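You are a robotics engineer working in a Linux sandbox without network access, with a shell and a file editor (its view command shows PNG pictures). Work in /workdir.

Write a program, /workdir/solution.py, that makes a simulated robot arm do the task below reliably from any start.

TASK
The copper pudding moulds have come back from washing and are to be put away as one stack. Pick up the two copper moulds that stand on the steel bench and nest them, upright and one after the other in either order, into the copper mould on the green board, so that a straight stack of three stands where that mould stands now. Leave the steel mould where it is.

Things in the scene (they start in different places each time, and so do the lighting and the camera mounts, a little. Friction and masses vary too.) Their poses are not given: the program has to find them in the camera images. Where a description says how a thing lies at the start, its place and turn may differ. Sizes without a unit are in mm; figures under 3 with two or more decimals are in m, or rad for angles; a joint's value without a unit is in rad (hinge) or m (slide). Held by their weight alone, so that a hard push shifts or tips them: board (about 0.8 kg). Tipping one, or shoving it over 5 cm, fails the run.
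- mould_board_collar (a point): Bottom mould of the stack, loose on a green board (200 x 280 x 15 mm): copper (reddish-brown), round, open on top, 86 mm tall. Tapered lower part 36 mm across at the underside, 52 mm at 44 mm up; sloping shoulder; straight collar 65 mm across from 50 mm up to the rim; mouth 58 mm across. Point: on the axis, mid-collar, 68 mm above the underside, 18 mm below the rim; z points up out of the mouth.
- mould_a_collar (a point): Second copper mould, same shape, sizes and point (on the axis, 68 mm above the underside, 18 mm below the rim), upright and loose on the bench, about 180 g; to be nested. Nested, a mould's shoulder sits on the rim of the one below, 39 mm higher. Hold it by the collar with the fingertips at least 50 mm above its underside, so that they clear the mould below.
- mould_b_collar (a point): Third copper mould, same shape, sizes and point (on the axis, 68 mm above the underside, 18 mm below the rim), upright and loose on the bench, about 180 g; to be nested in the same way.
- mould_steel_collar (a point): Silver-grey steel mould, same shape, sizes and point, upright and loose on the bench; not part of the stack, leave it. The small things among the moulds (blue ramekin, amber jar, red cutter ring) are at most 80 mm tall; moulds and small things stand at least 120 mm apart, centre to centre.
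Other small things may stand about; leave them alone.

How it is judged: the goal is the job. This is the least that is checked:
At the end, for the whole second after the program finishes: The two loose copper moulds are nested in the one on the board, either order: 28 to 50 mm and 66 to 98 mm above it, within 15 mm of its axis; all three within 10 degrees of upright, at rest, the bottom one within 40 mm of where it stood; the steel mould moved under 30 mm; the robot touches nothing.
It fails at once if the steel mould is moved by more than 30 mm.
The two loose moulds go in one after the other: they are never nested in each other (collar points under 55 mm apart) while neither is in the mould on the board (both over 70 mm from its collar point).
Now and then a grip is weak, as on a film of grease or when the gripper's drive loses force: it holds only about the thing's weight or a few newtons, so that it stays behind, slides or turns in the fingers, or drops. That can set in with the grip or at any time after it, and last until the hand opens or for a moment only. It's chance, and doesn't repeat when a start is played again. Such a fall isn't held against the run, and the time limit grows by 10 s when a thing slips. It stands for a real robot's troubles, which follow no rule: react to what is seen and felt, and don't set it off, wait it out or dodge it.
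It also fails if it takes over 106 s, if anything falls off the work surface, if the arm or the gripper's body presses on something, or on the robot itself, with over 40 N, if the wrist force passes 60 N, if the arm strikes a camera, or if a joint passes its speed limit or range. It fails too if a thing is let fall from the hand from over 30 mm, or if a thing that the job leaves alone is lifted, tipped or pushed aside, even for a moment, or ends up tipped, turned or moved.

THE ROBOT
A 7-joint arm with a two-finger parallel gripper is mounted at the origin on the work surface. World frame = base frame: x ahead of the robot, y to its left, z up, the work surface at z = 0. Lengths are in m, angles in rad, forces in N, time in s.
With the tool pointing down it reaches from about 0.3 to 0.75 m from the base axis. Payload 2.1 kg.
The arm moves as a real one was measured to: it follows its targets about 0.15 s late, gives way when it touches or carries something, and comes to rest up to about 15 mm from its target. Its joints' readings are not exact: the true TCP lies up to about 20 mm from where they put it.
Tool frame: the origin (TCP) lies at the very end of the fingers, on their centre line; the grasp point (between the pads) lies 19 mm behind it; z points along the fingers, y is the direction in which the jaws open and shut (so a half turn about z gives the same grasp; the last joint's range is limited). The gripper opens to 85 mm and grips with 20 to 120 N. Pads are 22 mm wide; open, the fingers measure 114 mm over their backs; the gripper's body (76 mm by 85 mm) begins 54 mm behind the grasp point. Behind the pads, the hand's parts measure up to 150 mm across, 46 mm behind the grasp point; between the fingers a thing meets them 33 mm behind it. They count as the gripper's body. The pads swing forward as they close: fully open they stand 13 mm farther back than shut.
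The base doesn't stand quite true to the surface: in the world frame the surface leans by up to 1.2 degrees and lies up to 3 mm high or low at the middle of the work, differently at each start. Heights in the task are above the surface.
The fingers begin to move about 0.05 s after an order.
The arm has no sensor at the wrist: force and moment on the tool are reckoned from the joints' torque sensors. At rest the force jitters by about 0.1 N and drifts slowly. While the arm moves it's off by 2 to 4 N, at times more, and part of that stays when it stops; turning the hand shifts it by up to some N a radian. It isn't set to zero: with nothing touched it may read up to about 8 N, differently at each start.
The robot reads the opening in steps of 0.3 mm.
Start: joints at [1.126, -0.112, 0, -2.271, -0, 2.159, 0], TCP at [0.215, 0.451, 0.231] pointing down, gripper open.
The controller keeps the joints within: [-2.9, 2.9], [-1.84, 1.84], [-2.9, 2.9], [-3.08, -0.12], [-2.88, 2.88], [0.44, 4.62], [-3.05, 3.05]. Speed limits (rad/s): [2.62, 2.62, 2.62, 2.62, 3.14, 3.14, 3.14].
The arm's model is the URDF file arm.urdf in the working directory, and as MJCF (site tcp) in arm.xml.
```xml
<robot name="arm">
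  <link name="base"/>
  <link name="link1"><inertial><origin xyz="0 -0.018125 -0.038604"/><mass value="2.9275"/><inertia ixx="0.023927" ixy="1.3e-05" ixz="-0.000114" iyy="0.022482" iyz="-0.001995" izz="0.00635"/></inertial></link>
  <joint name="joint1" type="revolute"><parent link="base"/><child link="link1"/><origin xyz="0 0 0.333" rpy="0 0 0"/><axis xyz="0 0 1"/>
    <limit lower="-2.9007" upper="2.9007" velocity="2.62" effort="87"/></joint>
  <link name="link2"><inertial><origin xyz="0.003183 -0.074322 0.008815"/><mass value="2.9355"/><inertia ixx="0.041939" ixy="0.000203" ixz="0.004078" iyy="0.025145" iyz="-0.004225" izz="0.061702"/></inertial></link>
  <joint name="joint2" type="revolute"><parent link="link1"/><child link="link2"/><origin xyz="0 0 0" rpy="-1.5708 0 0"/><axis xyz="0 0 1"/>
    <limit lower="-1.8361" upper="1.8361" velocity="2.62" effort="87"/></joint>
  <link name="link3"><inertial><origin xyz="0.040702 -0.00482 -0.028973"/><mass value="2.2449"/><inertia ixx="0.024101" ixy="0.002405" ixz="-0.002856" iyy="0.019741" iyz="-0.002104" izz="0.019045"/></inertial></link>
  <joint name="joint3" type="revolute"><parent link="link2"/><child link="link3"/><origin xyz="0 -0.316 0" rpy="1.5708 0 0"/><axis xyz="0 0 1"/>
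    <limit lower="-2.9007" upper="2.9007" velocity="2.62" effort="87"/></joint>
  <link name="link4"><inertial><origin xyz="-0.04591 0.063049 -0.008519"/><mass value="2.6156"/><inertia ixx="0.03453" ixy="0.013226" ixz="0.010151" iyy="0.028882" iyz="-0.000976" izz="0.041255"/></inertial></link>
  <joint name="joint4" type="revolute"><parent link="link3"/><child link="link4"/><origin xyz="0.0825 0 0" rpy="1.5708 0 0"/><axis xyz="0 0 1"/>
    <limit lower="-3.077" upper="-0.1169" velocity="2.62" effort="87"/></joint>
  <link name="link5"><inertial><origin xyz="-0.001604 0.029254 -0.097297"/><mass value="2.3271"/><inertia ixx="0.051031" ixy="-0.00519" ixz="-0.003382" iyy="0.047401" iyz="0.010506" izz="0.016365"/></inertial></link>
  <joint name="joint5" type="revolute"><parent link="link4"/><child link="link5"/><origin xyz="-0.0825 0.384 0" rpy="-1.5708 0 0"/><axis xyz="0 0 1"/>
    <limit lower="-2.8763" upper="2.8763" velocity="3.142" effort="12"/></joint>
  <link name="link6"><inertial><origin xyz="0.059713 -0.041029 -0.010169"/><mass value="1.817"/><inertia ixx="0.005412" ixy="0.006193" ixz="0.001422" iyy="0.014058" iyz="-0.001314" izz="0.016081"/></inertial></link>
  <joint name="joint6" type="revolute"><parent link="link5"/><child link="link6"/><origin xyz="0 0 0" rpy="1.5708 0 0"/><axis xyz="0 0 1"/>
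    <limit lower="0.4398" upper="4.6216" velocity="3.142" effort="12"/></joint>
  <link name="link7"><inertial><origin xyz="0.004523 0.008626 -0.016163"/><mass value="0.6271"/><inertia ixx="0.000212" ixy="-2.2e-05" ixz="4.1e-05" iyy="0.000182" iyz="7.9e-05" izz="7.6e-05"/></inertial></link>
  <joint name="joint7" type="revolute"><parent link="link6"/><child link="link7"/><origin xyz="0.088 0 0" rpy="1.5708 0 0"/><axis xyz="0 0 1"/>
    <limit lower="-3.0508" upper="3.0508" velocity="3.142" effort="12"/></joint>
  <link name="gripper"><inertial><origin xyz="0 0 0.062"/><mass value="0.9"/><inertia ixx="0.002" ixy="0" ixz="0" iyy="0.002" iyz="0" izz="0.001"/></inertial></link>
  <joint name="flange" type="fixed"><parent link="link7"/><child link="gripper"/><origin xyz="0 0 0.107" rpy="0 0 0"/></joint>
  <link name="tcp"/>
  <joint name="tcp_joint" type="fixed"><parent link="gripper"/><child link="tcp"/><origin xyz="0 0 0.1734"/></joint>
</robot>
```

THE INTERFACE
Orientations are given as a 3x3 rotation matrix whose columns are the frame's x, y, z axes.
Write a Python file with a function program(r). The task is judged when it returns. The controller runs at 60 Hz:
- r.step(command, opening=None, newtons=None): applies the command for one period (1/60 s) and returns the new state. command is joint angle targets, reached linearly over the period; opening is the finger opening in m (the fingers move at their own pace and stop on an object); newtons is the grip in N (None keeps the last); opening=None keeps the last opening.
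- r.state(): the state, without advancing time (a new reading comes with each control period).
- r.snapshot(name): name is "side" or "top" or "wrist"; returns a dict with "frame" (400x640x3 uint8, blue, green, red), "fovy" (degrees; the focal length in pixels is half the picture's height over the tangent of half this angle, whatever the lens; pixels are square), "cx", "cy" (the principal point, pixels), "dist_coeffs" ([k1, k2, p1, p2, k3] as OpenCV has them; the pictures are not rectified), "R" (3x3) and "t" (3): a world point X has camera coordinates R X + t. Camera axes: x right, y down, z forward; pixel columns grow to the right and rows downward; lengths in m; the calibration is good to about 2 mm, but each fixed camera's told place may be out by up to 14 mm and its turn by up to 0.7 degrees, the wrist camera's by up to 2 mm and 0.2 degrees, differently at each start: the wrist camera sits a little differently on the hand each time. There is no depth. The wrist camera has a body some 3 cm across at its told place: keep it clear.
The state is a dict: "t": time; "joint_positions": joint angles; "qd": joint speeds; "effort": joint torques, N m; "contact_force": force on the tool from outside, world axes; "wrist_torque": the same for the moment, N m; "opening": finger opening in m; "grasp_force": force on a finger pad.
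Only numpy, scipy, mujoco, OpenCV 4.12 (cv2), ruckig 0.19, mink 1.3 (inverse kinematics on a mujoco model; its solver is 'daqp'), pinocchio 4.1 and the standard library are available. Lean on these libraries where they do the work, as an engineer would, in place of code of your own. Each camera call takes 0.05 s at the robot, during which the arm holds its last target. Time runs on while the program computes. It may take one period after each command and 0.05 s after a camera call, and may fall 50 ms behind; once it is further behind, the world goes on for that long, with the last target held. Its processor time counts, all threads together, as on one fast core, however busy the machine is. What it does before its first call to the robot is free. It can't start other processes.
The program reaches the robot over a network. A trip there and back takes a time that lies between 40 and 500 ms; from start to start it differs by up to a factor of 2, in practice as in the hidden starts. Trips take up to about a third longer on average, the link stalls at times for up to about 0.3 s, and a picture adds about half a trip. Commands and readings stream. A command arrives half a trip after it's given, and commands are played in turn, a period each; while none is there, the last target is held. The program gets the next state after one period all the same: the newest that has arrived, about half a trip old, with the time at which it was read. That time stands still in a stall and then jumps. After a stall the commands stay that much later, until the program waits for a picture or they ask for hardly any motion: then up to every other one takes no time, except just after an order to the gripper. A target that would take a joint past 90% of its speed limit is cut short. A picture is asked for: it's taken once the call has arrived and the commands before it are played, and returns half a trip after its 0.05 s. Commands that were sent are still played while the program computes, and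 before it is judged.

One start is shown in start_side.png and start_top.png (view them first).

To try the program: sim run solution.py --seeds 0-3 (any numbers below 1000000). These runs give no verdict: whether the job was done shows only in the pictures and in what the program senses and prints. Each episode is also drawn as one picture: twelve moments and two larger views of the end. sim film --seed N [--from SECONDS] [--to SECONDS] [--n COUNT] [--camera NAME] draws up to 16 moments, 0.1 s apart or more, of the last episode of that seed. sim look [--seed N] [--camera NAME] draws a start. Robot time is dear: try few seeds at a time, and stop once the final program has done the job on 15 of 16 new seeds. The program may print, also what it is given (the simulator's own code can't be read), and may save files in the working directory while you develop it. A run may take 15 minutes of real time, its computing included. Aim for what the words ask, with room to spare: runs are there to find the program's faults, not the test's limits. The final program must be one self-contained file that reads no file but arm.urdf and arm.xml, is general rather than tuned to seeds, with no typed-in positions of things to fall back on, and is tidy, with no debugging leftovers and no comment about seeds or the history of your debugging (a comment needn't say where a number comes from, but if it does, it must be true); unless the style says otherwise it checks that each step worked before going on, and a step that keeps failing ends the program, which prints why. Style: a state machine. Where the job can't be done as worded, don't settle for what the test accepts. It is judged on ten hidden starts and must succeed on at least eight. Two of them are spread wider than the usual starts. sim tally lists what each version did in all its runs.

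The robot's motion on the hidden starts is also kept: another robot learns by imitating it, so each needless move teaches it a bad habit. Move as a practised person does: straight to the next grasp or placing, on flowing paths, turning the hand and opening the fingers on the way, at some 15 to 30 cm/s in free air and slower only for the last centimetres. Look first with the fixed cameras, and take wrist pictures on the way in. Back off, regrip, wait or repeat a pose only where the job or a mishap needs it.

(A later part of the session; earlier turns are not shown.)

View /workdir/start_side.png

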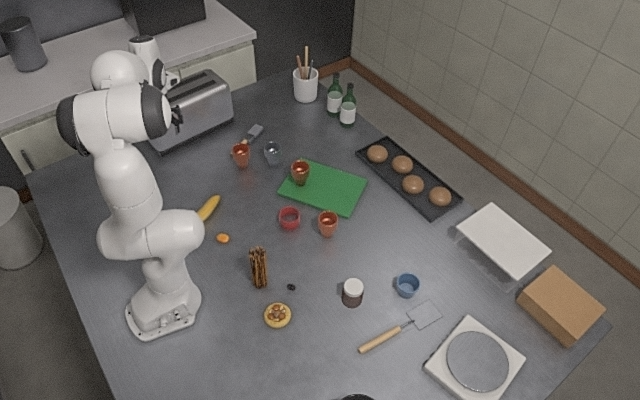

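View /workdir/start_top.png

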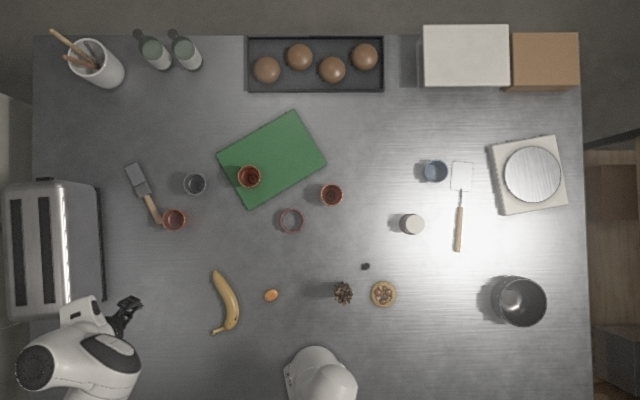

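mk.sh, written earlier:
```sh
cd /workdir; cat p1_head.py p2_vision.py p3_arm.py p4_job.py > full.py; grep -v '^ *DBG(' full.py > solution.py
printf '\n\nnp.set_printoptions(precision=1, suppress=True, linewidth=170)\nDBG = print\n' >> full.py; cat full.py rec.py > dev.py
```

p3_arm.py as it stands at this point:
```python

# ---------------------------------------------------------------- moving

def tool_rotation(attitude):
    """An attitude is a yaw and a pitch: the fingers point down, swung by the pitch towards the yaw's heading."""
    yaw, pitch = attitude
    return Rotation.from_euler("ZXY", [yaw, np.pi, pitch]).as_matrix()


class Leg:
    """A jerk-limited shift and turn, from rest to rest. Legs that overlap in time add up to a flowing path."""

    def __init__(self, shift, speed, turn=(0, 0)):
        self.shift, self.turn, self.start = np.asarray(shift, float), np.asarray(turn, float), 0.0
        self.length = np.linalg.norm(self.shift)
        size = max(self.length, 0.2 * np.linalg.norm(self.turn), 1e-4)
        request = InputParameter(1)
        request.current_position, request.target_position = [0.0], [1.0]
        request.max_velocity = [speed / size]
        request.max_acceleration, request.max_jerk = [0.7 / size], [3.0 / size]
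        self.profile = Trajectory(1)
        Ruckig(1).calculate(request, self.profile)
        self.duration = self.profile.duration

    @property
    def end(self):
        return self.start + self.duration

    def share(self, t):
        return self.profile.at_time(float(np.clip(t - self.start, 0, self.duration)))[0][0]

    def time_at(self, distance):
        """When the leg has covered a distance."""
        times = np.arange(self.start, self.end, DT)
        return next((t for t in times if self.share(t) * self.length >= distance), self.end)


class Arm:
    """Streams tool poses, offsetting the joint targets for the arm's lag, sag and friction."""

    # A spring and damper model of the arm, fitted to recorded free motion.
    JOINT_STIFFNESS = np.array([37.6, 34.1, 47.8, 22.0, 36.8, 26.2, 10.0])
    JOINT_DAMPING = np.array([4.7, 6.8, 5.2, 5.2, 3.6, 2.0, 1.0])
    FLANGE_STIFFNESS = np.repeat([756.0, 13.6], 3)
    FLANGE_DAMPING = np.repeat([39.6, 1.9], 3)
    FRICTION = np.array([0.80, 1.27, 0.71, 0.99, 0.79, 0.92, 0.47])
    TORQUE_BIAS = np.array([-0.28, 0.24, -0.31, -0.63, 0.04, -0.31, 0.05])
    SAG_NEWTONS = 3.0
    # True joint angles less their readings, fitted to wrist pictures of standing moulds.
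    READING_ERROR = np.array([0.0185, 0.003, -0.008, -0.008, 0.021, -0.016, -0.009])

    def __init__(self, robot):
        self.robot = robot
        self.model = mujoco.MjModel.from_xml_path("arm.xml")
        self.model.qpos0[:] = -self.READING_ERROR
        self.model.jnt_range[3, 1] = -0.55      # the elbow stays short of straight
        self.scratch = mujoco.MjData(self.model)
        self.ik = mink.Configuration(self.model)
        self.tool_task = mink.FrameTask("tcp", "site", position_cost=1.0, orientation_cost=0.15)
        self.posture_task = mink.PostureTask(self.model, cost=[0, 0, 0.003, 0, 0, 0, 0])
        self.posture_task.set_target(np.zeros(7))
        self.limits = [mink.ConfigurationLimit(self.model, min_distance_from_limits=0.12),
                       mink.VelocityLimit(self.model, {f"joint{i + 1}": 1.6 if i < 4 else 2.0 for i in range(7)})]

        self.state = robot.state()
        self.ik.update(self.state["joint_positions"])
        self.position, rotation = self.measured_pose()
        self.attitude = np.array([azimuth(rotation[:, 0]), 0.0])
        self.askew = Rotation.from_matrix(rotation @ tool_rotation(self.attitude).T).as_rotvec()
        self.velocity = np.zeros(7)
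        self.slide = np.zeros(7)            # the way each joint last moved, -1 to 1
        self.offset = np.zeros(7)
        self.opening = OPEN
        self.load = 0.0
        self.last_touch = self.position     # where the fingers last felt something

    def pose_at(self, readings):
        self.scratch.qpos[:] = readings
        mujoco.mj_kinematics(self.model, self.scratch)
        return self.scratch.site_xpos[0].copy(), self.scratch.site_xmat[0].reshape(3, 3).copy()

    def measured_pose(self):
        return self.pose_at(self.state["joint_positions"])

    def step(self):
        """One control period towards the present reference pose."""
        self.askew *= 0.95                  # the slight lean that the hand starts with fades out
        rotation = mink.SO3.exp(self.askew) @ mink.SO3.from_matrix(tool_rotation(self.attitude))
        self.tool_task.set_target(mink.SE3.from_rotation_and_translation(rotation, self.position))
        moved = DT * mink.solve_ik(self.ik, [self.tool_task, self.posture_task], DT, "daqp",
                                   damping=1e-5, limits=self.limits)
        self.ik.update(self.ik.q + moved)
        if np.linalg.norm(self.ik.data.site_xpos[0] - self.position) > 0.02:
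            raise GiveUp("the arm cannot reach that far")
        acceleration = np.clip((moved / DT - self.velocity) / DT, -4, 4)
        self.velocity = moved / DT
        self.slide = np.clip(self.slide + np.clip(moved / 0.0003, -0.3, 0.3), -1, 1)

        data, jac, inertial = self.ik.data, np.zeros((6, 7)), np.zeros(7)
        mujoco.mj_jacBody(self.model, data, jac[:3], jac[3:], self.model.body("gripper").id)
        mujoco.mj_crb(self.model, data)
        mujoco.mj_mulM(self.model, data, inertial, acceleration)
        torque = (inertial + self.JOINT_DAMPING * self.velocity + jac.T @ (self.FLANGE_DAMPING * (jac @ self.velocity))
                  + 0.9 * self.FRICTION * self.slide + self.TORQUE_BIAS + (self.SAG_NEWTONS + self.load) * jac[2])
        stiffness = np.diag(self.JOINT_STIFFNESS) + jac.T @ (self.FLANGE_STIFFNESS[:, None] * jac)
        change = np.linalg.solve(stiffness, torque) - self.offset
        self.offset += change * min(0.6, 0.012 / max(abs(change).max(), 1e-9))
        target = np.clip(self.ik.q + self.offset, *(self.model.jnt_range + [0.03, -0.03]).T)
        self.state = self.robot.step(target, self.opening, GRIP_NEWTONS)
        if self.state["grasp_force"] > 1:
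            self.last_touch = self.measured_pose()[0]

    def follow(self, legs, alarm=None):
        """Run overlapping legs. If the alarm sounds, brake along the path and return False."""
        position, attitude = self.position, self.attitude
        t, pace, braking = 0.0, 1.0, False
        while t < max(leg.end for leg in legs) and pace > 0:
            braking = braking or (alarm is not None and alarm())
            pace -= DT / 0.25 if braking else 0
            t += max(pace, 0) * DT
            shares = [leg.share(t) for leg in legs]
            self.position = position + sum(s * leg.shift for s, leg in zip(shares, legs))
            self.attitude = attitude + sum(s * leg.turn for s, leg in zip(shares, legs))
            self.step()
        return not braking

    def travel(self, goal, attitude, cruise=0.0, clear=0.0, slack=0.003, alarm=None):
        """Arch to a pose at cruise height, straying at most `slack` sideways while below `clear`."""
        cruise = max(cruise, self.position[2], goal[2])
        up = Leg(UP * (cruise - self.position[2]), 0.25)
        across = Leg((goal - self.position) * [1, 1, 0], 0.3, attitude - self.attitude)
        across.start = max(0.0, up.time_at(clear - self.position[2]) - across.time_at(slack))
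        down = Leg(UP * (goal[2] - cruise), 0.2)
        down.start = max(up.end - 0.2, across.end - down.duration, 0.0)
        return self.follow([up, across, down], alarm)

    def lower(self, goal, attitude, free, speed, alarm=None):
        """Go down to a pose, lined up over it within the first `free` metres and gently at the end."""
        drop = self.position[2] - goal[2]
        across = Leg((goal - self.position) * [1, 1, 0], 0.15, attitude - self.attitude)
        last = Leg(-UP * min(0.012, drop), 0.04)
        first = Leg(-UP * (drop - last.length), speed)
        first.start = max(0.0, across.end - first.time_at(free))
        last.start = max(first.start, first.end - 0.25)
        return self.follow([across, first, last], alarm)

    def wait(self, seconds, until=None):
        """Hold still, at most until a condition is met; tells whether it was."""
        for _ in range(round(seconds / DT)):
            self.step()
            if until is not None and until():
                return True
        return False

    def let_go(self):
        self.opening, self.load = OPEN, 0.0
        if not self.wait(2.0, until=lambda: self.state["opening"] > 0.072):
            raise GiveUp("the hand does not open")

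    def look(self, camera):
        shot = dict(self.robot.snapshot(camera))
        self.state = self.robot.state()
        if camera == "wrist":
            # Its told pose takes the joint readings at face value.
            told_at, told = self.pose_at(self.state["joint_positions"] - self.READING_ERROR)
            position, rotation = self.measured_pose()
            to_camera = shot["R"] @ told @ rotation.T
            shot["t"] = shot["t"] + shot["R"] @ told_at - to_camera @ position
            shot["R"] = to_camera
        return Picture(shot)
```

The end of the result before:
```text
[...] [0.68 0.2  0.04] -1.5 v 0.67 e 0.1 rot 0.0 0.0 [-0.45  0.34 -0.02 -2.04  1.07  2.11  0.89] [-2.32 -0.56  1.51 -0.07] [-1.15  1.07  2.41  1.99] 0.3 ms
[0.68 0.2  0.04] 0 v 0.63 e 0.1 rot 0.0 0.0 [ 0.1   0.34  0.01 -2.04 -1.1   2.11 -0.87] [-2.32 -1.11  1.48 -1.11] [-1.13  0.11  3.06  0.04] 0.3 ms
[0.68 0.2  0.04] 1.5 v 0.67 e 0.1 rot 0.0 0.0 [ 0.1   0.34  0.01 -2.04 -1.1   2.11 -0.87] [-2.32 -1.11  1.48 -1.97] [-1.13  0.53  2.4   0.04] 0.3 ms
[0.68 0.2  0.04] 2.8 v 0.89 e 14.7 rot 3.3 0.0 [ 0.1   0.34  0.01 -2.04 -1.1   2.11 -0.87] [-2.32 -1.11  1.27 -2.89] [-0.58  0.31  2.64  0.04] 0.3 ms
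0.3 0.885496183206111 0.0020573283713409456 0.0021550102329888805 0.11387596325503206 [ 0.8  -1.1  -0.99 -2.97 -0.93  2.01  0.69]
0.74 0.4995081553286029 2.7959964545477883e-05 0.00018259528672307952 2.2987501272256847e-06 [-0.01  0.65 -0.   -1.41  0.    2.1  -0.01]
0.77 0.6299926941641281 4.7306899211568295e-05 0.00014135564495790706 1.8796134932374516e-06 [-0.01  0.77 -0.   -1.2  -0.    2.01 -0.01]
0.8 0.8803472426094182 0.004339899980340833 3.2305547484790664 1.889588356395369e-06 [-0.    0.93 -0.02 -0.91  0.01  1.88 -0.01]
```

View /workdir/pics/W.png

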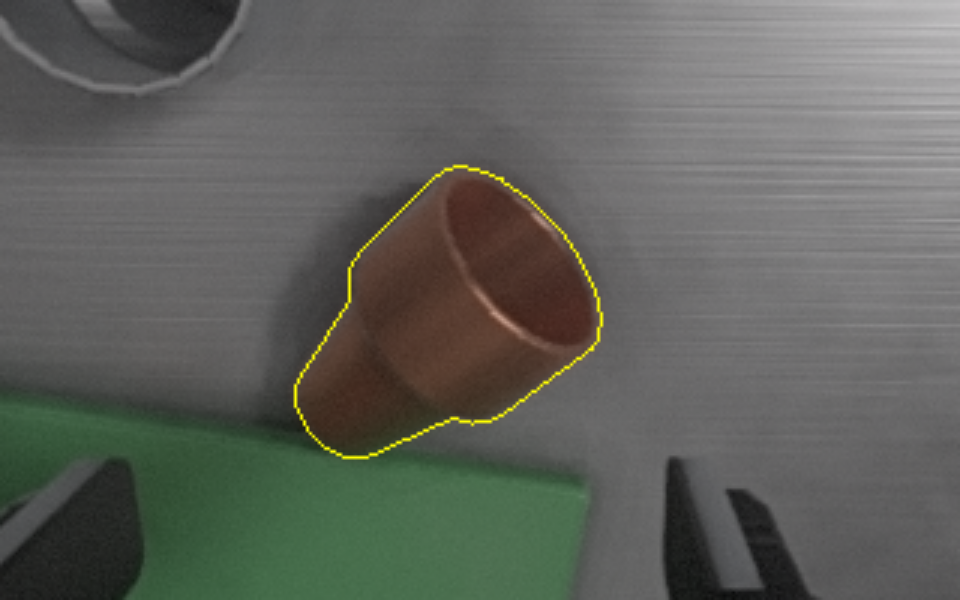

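```bash
cd /workdir; python - <<'E'
s=open('p3_arm.py').read()
s=s.replace("size = max(self.length, 0.2 * np.linalg.norm(self.turn), 1e-4)","size = max(self.length + 0.3 * abs(self.turn[1]), 0.25 * abs(self.turn[0]), 1e-4)")
s=s.replace("0, 0, 0.003, 0","0, 0, 0.05, 0").replace("min_distance_from_limits=0.12","min_distance_from_limits=0.08").replace("= -0.55 ","= -0.58 ").replace("1.6 if i < 4 else 2.0","1.3 if i < 4 else 1.8")
open('p3_arm.py','w').write(s)
E
sh mk.sh; python t4.py | cut -c1-110; mv data/r_* old/;  (cat full.py; echo "DROP_AT=(1.0,1.3)"; cat drop.py rec.py) > devd.py; sim run devd.py --seeds 9-12
```

```text
[[ 607.8 -361.7   75. ]
 [ 519.    13.6   75. ]
 [ 621.9 -141.    75. ]]
fallen [52.5 -0.7 55. ] 0.18 59
(array([0.5, 0. , 0. ]), np.float64(5.496592426259401)) 0.031451793999999866
standing [513.    2.3  65.3] [ -6.  -11.2 -24.7] 0.24
[ 0.4  -0.2   0.04] -2.8 v 0.52 e 0.1 rot 0.0 0.0 [-0.37  0.04 -0.01 -2.45  1.07  2.12  0.75] [-2.79 -0.38  1.
[ 0.4  -0.2   0.04] -1.5 v 0.61 e 1.0 rot 0.0 0.0 [-0.37  0.04 -0.01 -2.45  1.07  2.12  0.75] [-2.79 -0.81  1.
[ 0.4  -0.2   0.04] 0 v 0.52 e 0.1 rot 0.0 0.0 [ 0.35  0.04  0.01 -2.45 -1.11  2.12 -0.73] [-2.95 -1.12  1.75 
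[ 0.4  -0.2   0.04] 1.5 v 0.61 e 1.0 rot 0.0 0.0 [ 0.35  0.04  0.01 -2.45 -1.11  2.12 -0.73] [-2.79 -1.12  1.7
[ 0.4  -0.2   0.04] 2.8 v 0.52 e 0.0 rot 0.0 0.0 [ 0.35  0.04  0.   -2.45 -1.11  2.12 -0.73] [-2.79 -1.12  1.7
[0.5  0.1  0.04] -2.8 v 0.51 e 0.0 rot 0.0 0.0 [-0.32  0.65 -0.01 -1.55  1.01  2.05  1.08] [-2.47 -0.37  1.56 
[0.5  0.1  0.04] -1.5 v 0.61 e 0.7 rot 0.0 0.0 [-0.32  0.65 -0.01 -1.55  1.01  2.05  1.08] [-2.49 -0.75  1.56 
[0.5  0.1  0.04] 0 v 0.59 e 0.1 rot 0.0 0.0 [ 0.16  0.65  0.01 -1.56 -1.04  2.06 -1.06] [-2.75 -1.04  1.6  -1.
[0.5  0.1  0.04] 1.5 v 0.61 e 0.7 rot 0.0 0.0 [ 0.16  0.65  0.   -1.56 -1.04  2.06 -1.06] [-2.49 -1.04  1.6  -
[0.5  0.1  0.04] 2.8 v 0.51 e 0.1 rot 0.0 0.0 [ 0.16  0.65  0.   -1.56 -1.04  2.06 -1.06] [-2.47 -1.04  1.6  -
[0.68 0.2  0.04] -2.8 v 0.77 e 7.4 rot 3.2 0.0 [-0.47  0.34  0.   -2.04  1.07  2.11  0.89] [-2.32 -0.31  1.29 
[0.68 0.2  0.04] -1.5 v 0.56 e 0.0 rot 0.0 0.0 [-0.46  0.34 -0.01 -2.04  1.07  2.11  0.89] [-2.32 -0.56  1.51 
[0.68 0.2  0.04] 0 v 0.43 e 0.1 rot 0.0 0.0 [ 0.11  0.34  0.01 -2.04 -1.1   2.12 -0.87] [-2.32 -1.11  1.5  -1.
[0.68 0.2  0.04] 1.5 v 0.56 e 0.1 rot 0.0 0.0 [ 0.11  0.34  0.01 -2.04 -1.1   2.12 -0.87] [-2.32 -1.11  1.5  -
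[0.68 0.2  0.04] 2.8 v 0.77 e 7.5 rot 3.2 0.0 [ 0.11  0.34 -0.   -2.04 -1.1   2.12 -0.87] [-2.32 -1.1   1.29 -
0.3 0.39050969214544023 0.001126630518354659 0.002146797854058177 0.8341584543806096 [-0.02 -0.68 -0.01 -3.   
0.74 0.49950070301074084 2.793530555244702e-05 0.0001828482192085399 2.293190090976579e-06 [-0.01  0.65 -0.01 
0.77 0.6299925759997338 0.0004934202398911003 0.00014153825510347624 1.875358445475965e-06 [-0.01  0.77 -0.01 
0.8 0.667339829897793 0.004263160016896278 3.173750276901156 1.8879542299036605e-06 [-0.01  0.93 -0.01 -0.91  
seed 9: ran (44.88 s, 0.57 s of it while the program computed)
  peaks (forces smoothed over 0.04 s; joint_speed as a share of its limit): {'wrist_N': 11.81, 'joint_speed': 0.74}
  printed:
    log /workdir/data/r_16310186.pkl
    0.0 survey [0. 0. 0.] open 85.4
    0.8 approach [ 0. -0. -0.] open 85.4
    standing [526.9  67.4  84.9] [-13.1  -6.2  -1.1] 0.56
    3.6 grasp [ 0.6 -0.1 -0.5] open 84.9
    5.4 carry [-0.7 -0.4 -0.4] open 65.0
    DROP 1.2
    7.2 nest [-8.1 21.1  2.3] open 72.1
    7.7 slipped [ 0.8 -0.5  2.1] open 7.4
    7.7 s: the mould slipped out of the hand
    7.7 survey [ 0.8 -0.5  2.1] open 7.4
    11.8 approach [-0.3  1.1 -0.6] open 84.9
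    standing [ 458.8 -111.7   58.4] [ -5.4   0.4 -26.5] 0.25
    fallen [ 47.4 -11.9  60.2] 0.17 56
    15.1 line_up [ 0.6 -0.6 -1. ] open 84.9
    fallen [ 47.4 -12.2  59. ] 0.36 51
    16.8 s: the fallen mould is lost from sight
    16.8 survey [-0.8  0.  -1.9] open 84.9
    20.9 approach [ 0.4  0.9 -0.7] open 84.9
    standing [ 458.9 -111.8   58.4] [ -5.4   0.4 -26.5] 0.25
    fallen [ 47.3 -11.9  59.9] 0.17 57
    24.1 line_up [ 0.6 -0.6 -1. ] open 84.9
    fallen [ 47.5 -12.4  59.2] 0.37 49
    25.9 s: the fallen mould is lost from sight
    25.9 survey [-1.   0.2 -2.1] open 84.9
    29.9 approach [ 0.4  0.9 -0.7] open 84.9
    standing [ 459.4 -111.7   57.4] [ -4.9   0.4 -27.5] 0.25
    fallen [ 47.4 -11.8  60.5] 0.18 52
    33.2 line_up [ 0.5 -0.1 -0.3] open 84.9
    fallen [ 47.4 -12.1  59.3] 0.35 48
    34.8 grasp [-0.8 -0.3 -1.9] open 84.9
    36.7 carry [ 8.3 -0.7 10. ] open 62.8
    39.5 nest [-12.6   0.4  -1.5] open 62.8
    held [-11.4   0.8   6.8] 1.7 0.56
    standing [ 604.1 -136.6   58.4] [ -2.7   8.8 -41.5] 0.17
    40.1 s: too little of the stack is seen
    40.7 nest [ 6.9 10.3 -0.5] open 62.8
    held [-10.5   0.6   6.1] 1.7 0.57
    standing [ 605.7 -147.6   77.4] [ -1.1  -2.2 -22.5] 0.05
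    41.2 s: too little of the stack is seen
    41.8 nest [ 5.7  9.  -1.1] open 62.8
    held [-10.7   0.6   5.7] 1.7 0.6
    standing [ 615.1 -161.9  128.5] [  8.3 -16.5  28.6] 0.03
    42.3 s: too little of the stack is seen
    42.9 nest [ 5.8  9.4 -0.7] open 62.8
    held [-10.8   0.6   6.1] 1.7 0.59
    standing [ 608.2 -169.5  111.5] [  1.5 -24.1  11.6] 0.03
    43.3 s: too little of the stack is seen
    Giving up: too little of the stack is seen (4 times).
seed 10: ran (26.72 s, 0.47 s of it while the program computed)
  peaks (forces smoothed over 0.04 s; joint_speed as a share of its limit): {'wrist_N': 6.38, 'joint_speed': 0.5}
  printed:
    log /workdir/data/r_16310158.pkl
    0.0 survey [0. 0. 0.] open 85.4
    0.5 approach [ 0. -0.  0.] open 85.4
    standing [587.4 330.4  88.6] [ 4.2 -5.7  2.6] 0.67
    3.0 grasp [ 0.3  0.3 -0. ] open 84.9
    4.7 carry [-0.3 -0.9 -0.4] open 62.8
    DROP 1.2833333333333334
    7.1 slipped [-13.9  92.2   2.5] open 15.0
    7.1 s: the mould slipped out of the hand
    7.1 survey [-13.9  92.2   2.5] open 15.0
    11.1 approach [-0.2  1.1 -0.6] open 84.9
    standing [643.3 158.8  51.1] [  5.1   9.3 -37.5] 0.2
    fallen [64.7 15.6 43.4] 0.04 47
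    14.0 line_up [ 0.2 -0.9 -0.4] open 84.9
    fallen [64.6 15.9 43.5] 0.1 51
    16.9 grasp [-0.1 -0.6  0. ] open 84.9
    18.6 carry [-1.  -0.6  1.1] open 64.4
    22.0 nest [-1.   2.6 -0.9] open 64.2
    held [-1.3  1.8  1.1] 5.7 0.73
    standing [ 640.7 -195.5  107.2] [ -8.2 -45.4   3.6] 0.03
    22.3 s: too little of the stack is seen
    22.9 nest [ 2.7  4.7 -0.9] open 64.2
    held [-0.4  1.8  1.5] 2.9 0.73
    standing [ 678.6 -128.9   72.8] [ 29.8  21.3 -30.8] 0.02
    23.3 s: too little of the stack is seen
    23.9 nest [ 3.6  6.3 -1.1] open 64.2
    held [-0.6  1.7  1.1] 2.9 0.73
    standing [ 665.7 -148.7   88.7] [ 16.9   1.5 -14.9] 0.02
    24.3 s: too little of the stack is seen
    24.9 nest [ 3.2  5.9 -0.8] open 64.2
    held [-0.8  1.7  1.1] 2.9 0.74
    standing [ 659.9 -158.8   81.1] [ 11.1  -8.6 -22.5] 0.02
    25.2 s: too little of the stack is seen
    Giving up: too little of the stack is seen (4 times).
seed 11: ran (64.23 s, 0.84 s of it while the program computed)
  peaks (forces smoothed over 0.04 s; joint_speed as a share of its limit): {'wrist_N': 57.19, 'joint_speed': 0.64}
  printed:
    log /workdir/data/r_16310271.pkl
    0.0 survey [0. 0. 0.] open 85.4
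    0.7 approach [0. 0. 0.] open 85.4
    standing [445.9 187.9  78.4] [16.3  0.8 -7.6] 0.66
    3.0 grasp [ 0.7  0.4 -0.8] open 84.9
    5.0 carry [-1.2 -0.8 -1.5] open 64.2
    DROP 1.1666666666666667
    7.0 slipped [-21.5  37.2   2.8] open 45.3
    7.0 s: the mould slipped out of the hand
    7.0 survey [-21.5  37.2   2.8] open 45.3
    10.9 approach [-0.3  1.1 -0.6] open 84.9
    standing [661.7 269.8  80.7] [1.2 1.  2.3] 0.69
    13.7 grasp [1.2 1.1 1.4] open 84.9
    15.5 carry [-0.7 -0.4 -0.4] open 64.7
    17.6 nest [ 3.5 20.6 -0.1] open 63.1
    held [ 0.5 -0.6 -3.4] -1.1 0.61
    standing [594.1 -83.5  99.3] [ 1.1 -4.8  5.9] 0.5
    19.5 release [-0.3 -0.3  8.7] open 63.1
    standing [593.  -83.2 139.1] [-1.1  0.4  0.8] 0.58
    20.3 approach [-0.9 -0.3 -0.7] open 84.9
    standing [526.4 -48.8  69.4] [-5.3 -1.5 -9.1] 0.33
    fallen [53.5 -5.1 15.2] 0.19 55
    22.2 line_up [-0.5  0.1 -1.1] open 84.9
    fallen [53.2 -4.3 14.2] 0.16 52
    24.8 grasp [-0.8  1.  -0.3] open 84.9
    25.8 s: the fingers met something on the way down
    25.8 approach [ 5.1  2.1 34.4] open 84.9
    standing [525.  -48.8  68.4] [ -6.6  -1.5 -10. ] 0.33
    fallen [53.3 -5.  14.9] 0.19 57
    28.2 line_up [ 0.4 -1.1 -0.6] open 84.9
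    fallen [53.1 -4.3 13.7] 0.16 55
    30.7 grasp [-0.7  1.  -0.3] open 84.9
    31.7 s: the fingers met something on the way down
    31.7 approach [-0.1  2.2 42.1] open 84.9
    standing [525.2 -49.1  67.5] [ -6.5  -1.8 -10.9] 0.33
    fallen [53.4 -5.1 14.6] 0.19 48
    34.0 line_up [ 0.8 -1.4 -1. ] open 84.9
    fallen [53.  -4.3 13.9] 0.16 60
    36.5 grasp [-0.7  1.  -0.3] open 84.9
    37.5 s: the fingers met something on the way down
    37.5 approach [ 6.3  9.4 72.5] open 84.9
    standing [585.6 -85.9  65.5] [ 53.9 -38.6 -12.9] 0.39
    fallen [54.5 -5.7 57.1] 0.37 55
    39.9 s: no mould to pick up is seen from the wrist
    39.9 survey [ 0.7 -1.3 -0.7] open 84.9
    43.6 approach [ 0.4  0.9 -0.6] open 84.9
    standing [597.1 -97.5  72.3] [-27.9  29.5  -6.1] 0.41
    fallen [ 62.3 -12.2  23.1] 0.37 48
    47.2 s: no mould to pick up is seen from the wrist
    47.2 survey [ 0.5  0.1 -0.1] open 84.9
    51.4 approach [-0.5  1.2 -0.6] open 84.9
    standing [597.2 -97.2  72.3] [-27.7  29.8  -6.1] 0.42
    fallen [ 62.3 -12.2  23.7] 0.37 59
    55.0 s: no mould to pick up is seen from the wrist
    55.0 survey [ 1.   1.  -0.1] open 84.9
    59.2 approach [-0.6  1.3 -0.6] open 84.9
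    standing [597.1 -97.3  72.1] [-27.8  29.6  -6.3] 0.41
    fallen [ 62.3 -12.1  23.3] 0.37 45
    62.7 s: no mould to pick up is seen from the wrist
    Giving up: no mould to pick up is seen from the wrist (4 times).
seed 12: ran (24.1 s, 0.49 s of it while the program computed)
  peaks (forces smoothed over 0.04 s; joint_speed as a share of its limit): {'wrist_N': 10.18, 'joint_speed': 0.6}
  printed:
    log /workdir/data/r_16311382.pkl
    0.0 survey [0. 0. 0.] open 85.4
    0.7 approach [ 0. -0.  0.] open 85.4
    standing [362.6 360.7  81.4] [ -1.8 -10.6  -4.6] 0.72
    2.5 grasp [ 0.   0.7 -0.5] open 84.9
    4.5 carry [ 0.  -0.1  0.1] open 64.7
    DROP 1.1333333333333333
    6.4 nest [-29.1  25.6   2.1] open 65.0
    6.9 slipped [0.9 0.5 1.9] open 0.0
    6.9 s: the mould slipped out of the hand
    6.9 survey [0.9 0.5 1.9] open 0.0
    10.0 approach [-0.6  0.8 -0.7] open 84.9
    standing [401.4 320.8  66.8] [-10.8   7.8 -14.6] 0.32
    fallen [41.6 32.2 57.2] 0.02 57
    11.9 line_up [ 0.4  0.6 -0.5] open 84.9
    fallen [41.3 32.3 56.5] 0.06 63
    14.2 grasp [ 3.6  1.8 -1. ] open 84.9
    15.9 carry [-0.8 -0.4  0. ] open 65.8
    18.9 nest [-4.5  4.  -0.7] open 64.4
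    held [2.1 0.8 1.9] 2.9 0.65
    standing [562.  218.  115.3] [13.7 25.5 18.9] 0.04
    19.3 s: too little of the stack is seen
    19.9 nest [-0.  11.  -0.5] open 64.4
    held [2.5 0.6 2. ] 2.9 0.67
    standing [562.  202.7 116.7] [13.8 10.3 20.3] 0.04
    20.4 s: too little of the stack is seen
    21.0 nest [-0.4 11.1 -0.5] open 64.4
    held [2.6 0.6 2. ] 2.9 0.68
    standing [562.2 186.8 117.2] [13.9 -5.7 20.8] 0.04
    21.5 s: too little of the stack is seen
    22.1 nest [-0.5 12.2 -0.3] open 64.4
    held [2.5 0.7 2.3] 3.4 0.7
    standing [562.9 175.3 108.9] [ 14.6 -17.1  12.5] 0.04
    22.6 s: too little of the stack is seen
    Giving up: too little of the stack is seen (4 times).
seed 9 drawn, picture: /workdir/pics/film_36_9.png
seed 10 drawn, picture: /workdir/pics/film_36_10.png
seed 11 drawn, picture: /workdir/pics/film_36_11.png
seed 12 drawn, picture: /workdir/pics/film_36_12.png
4 run
```

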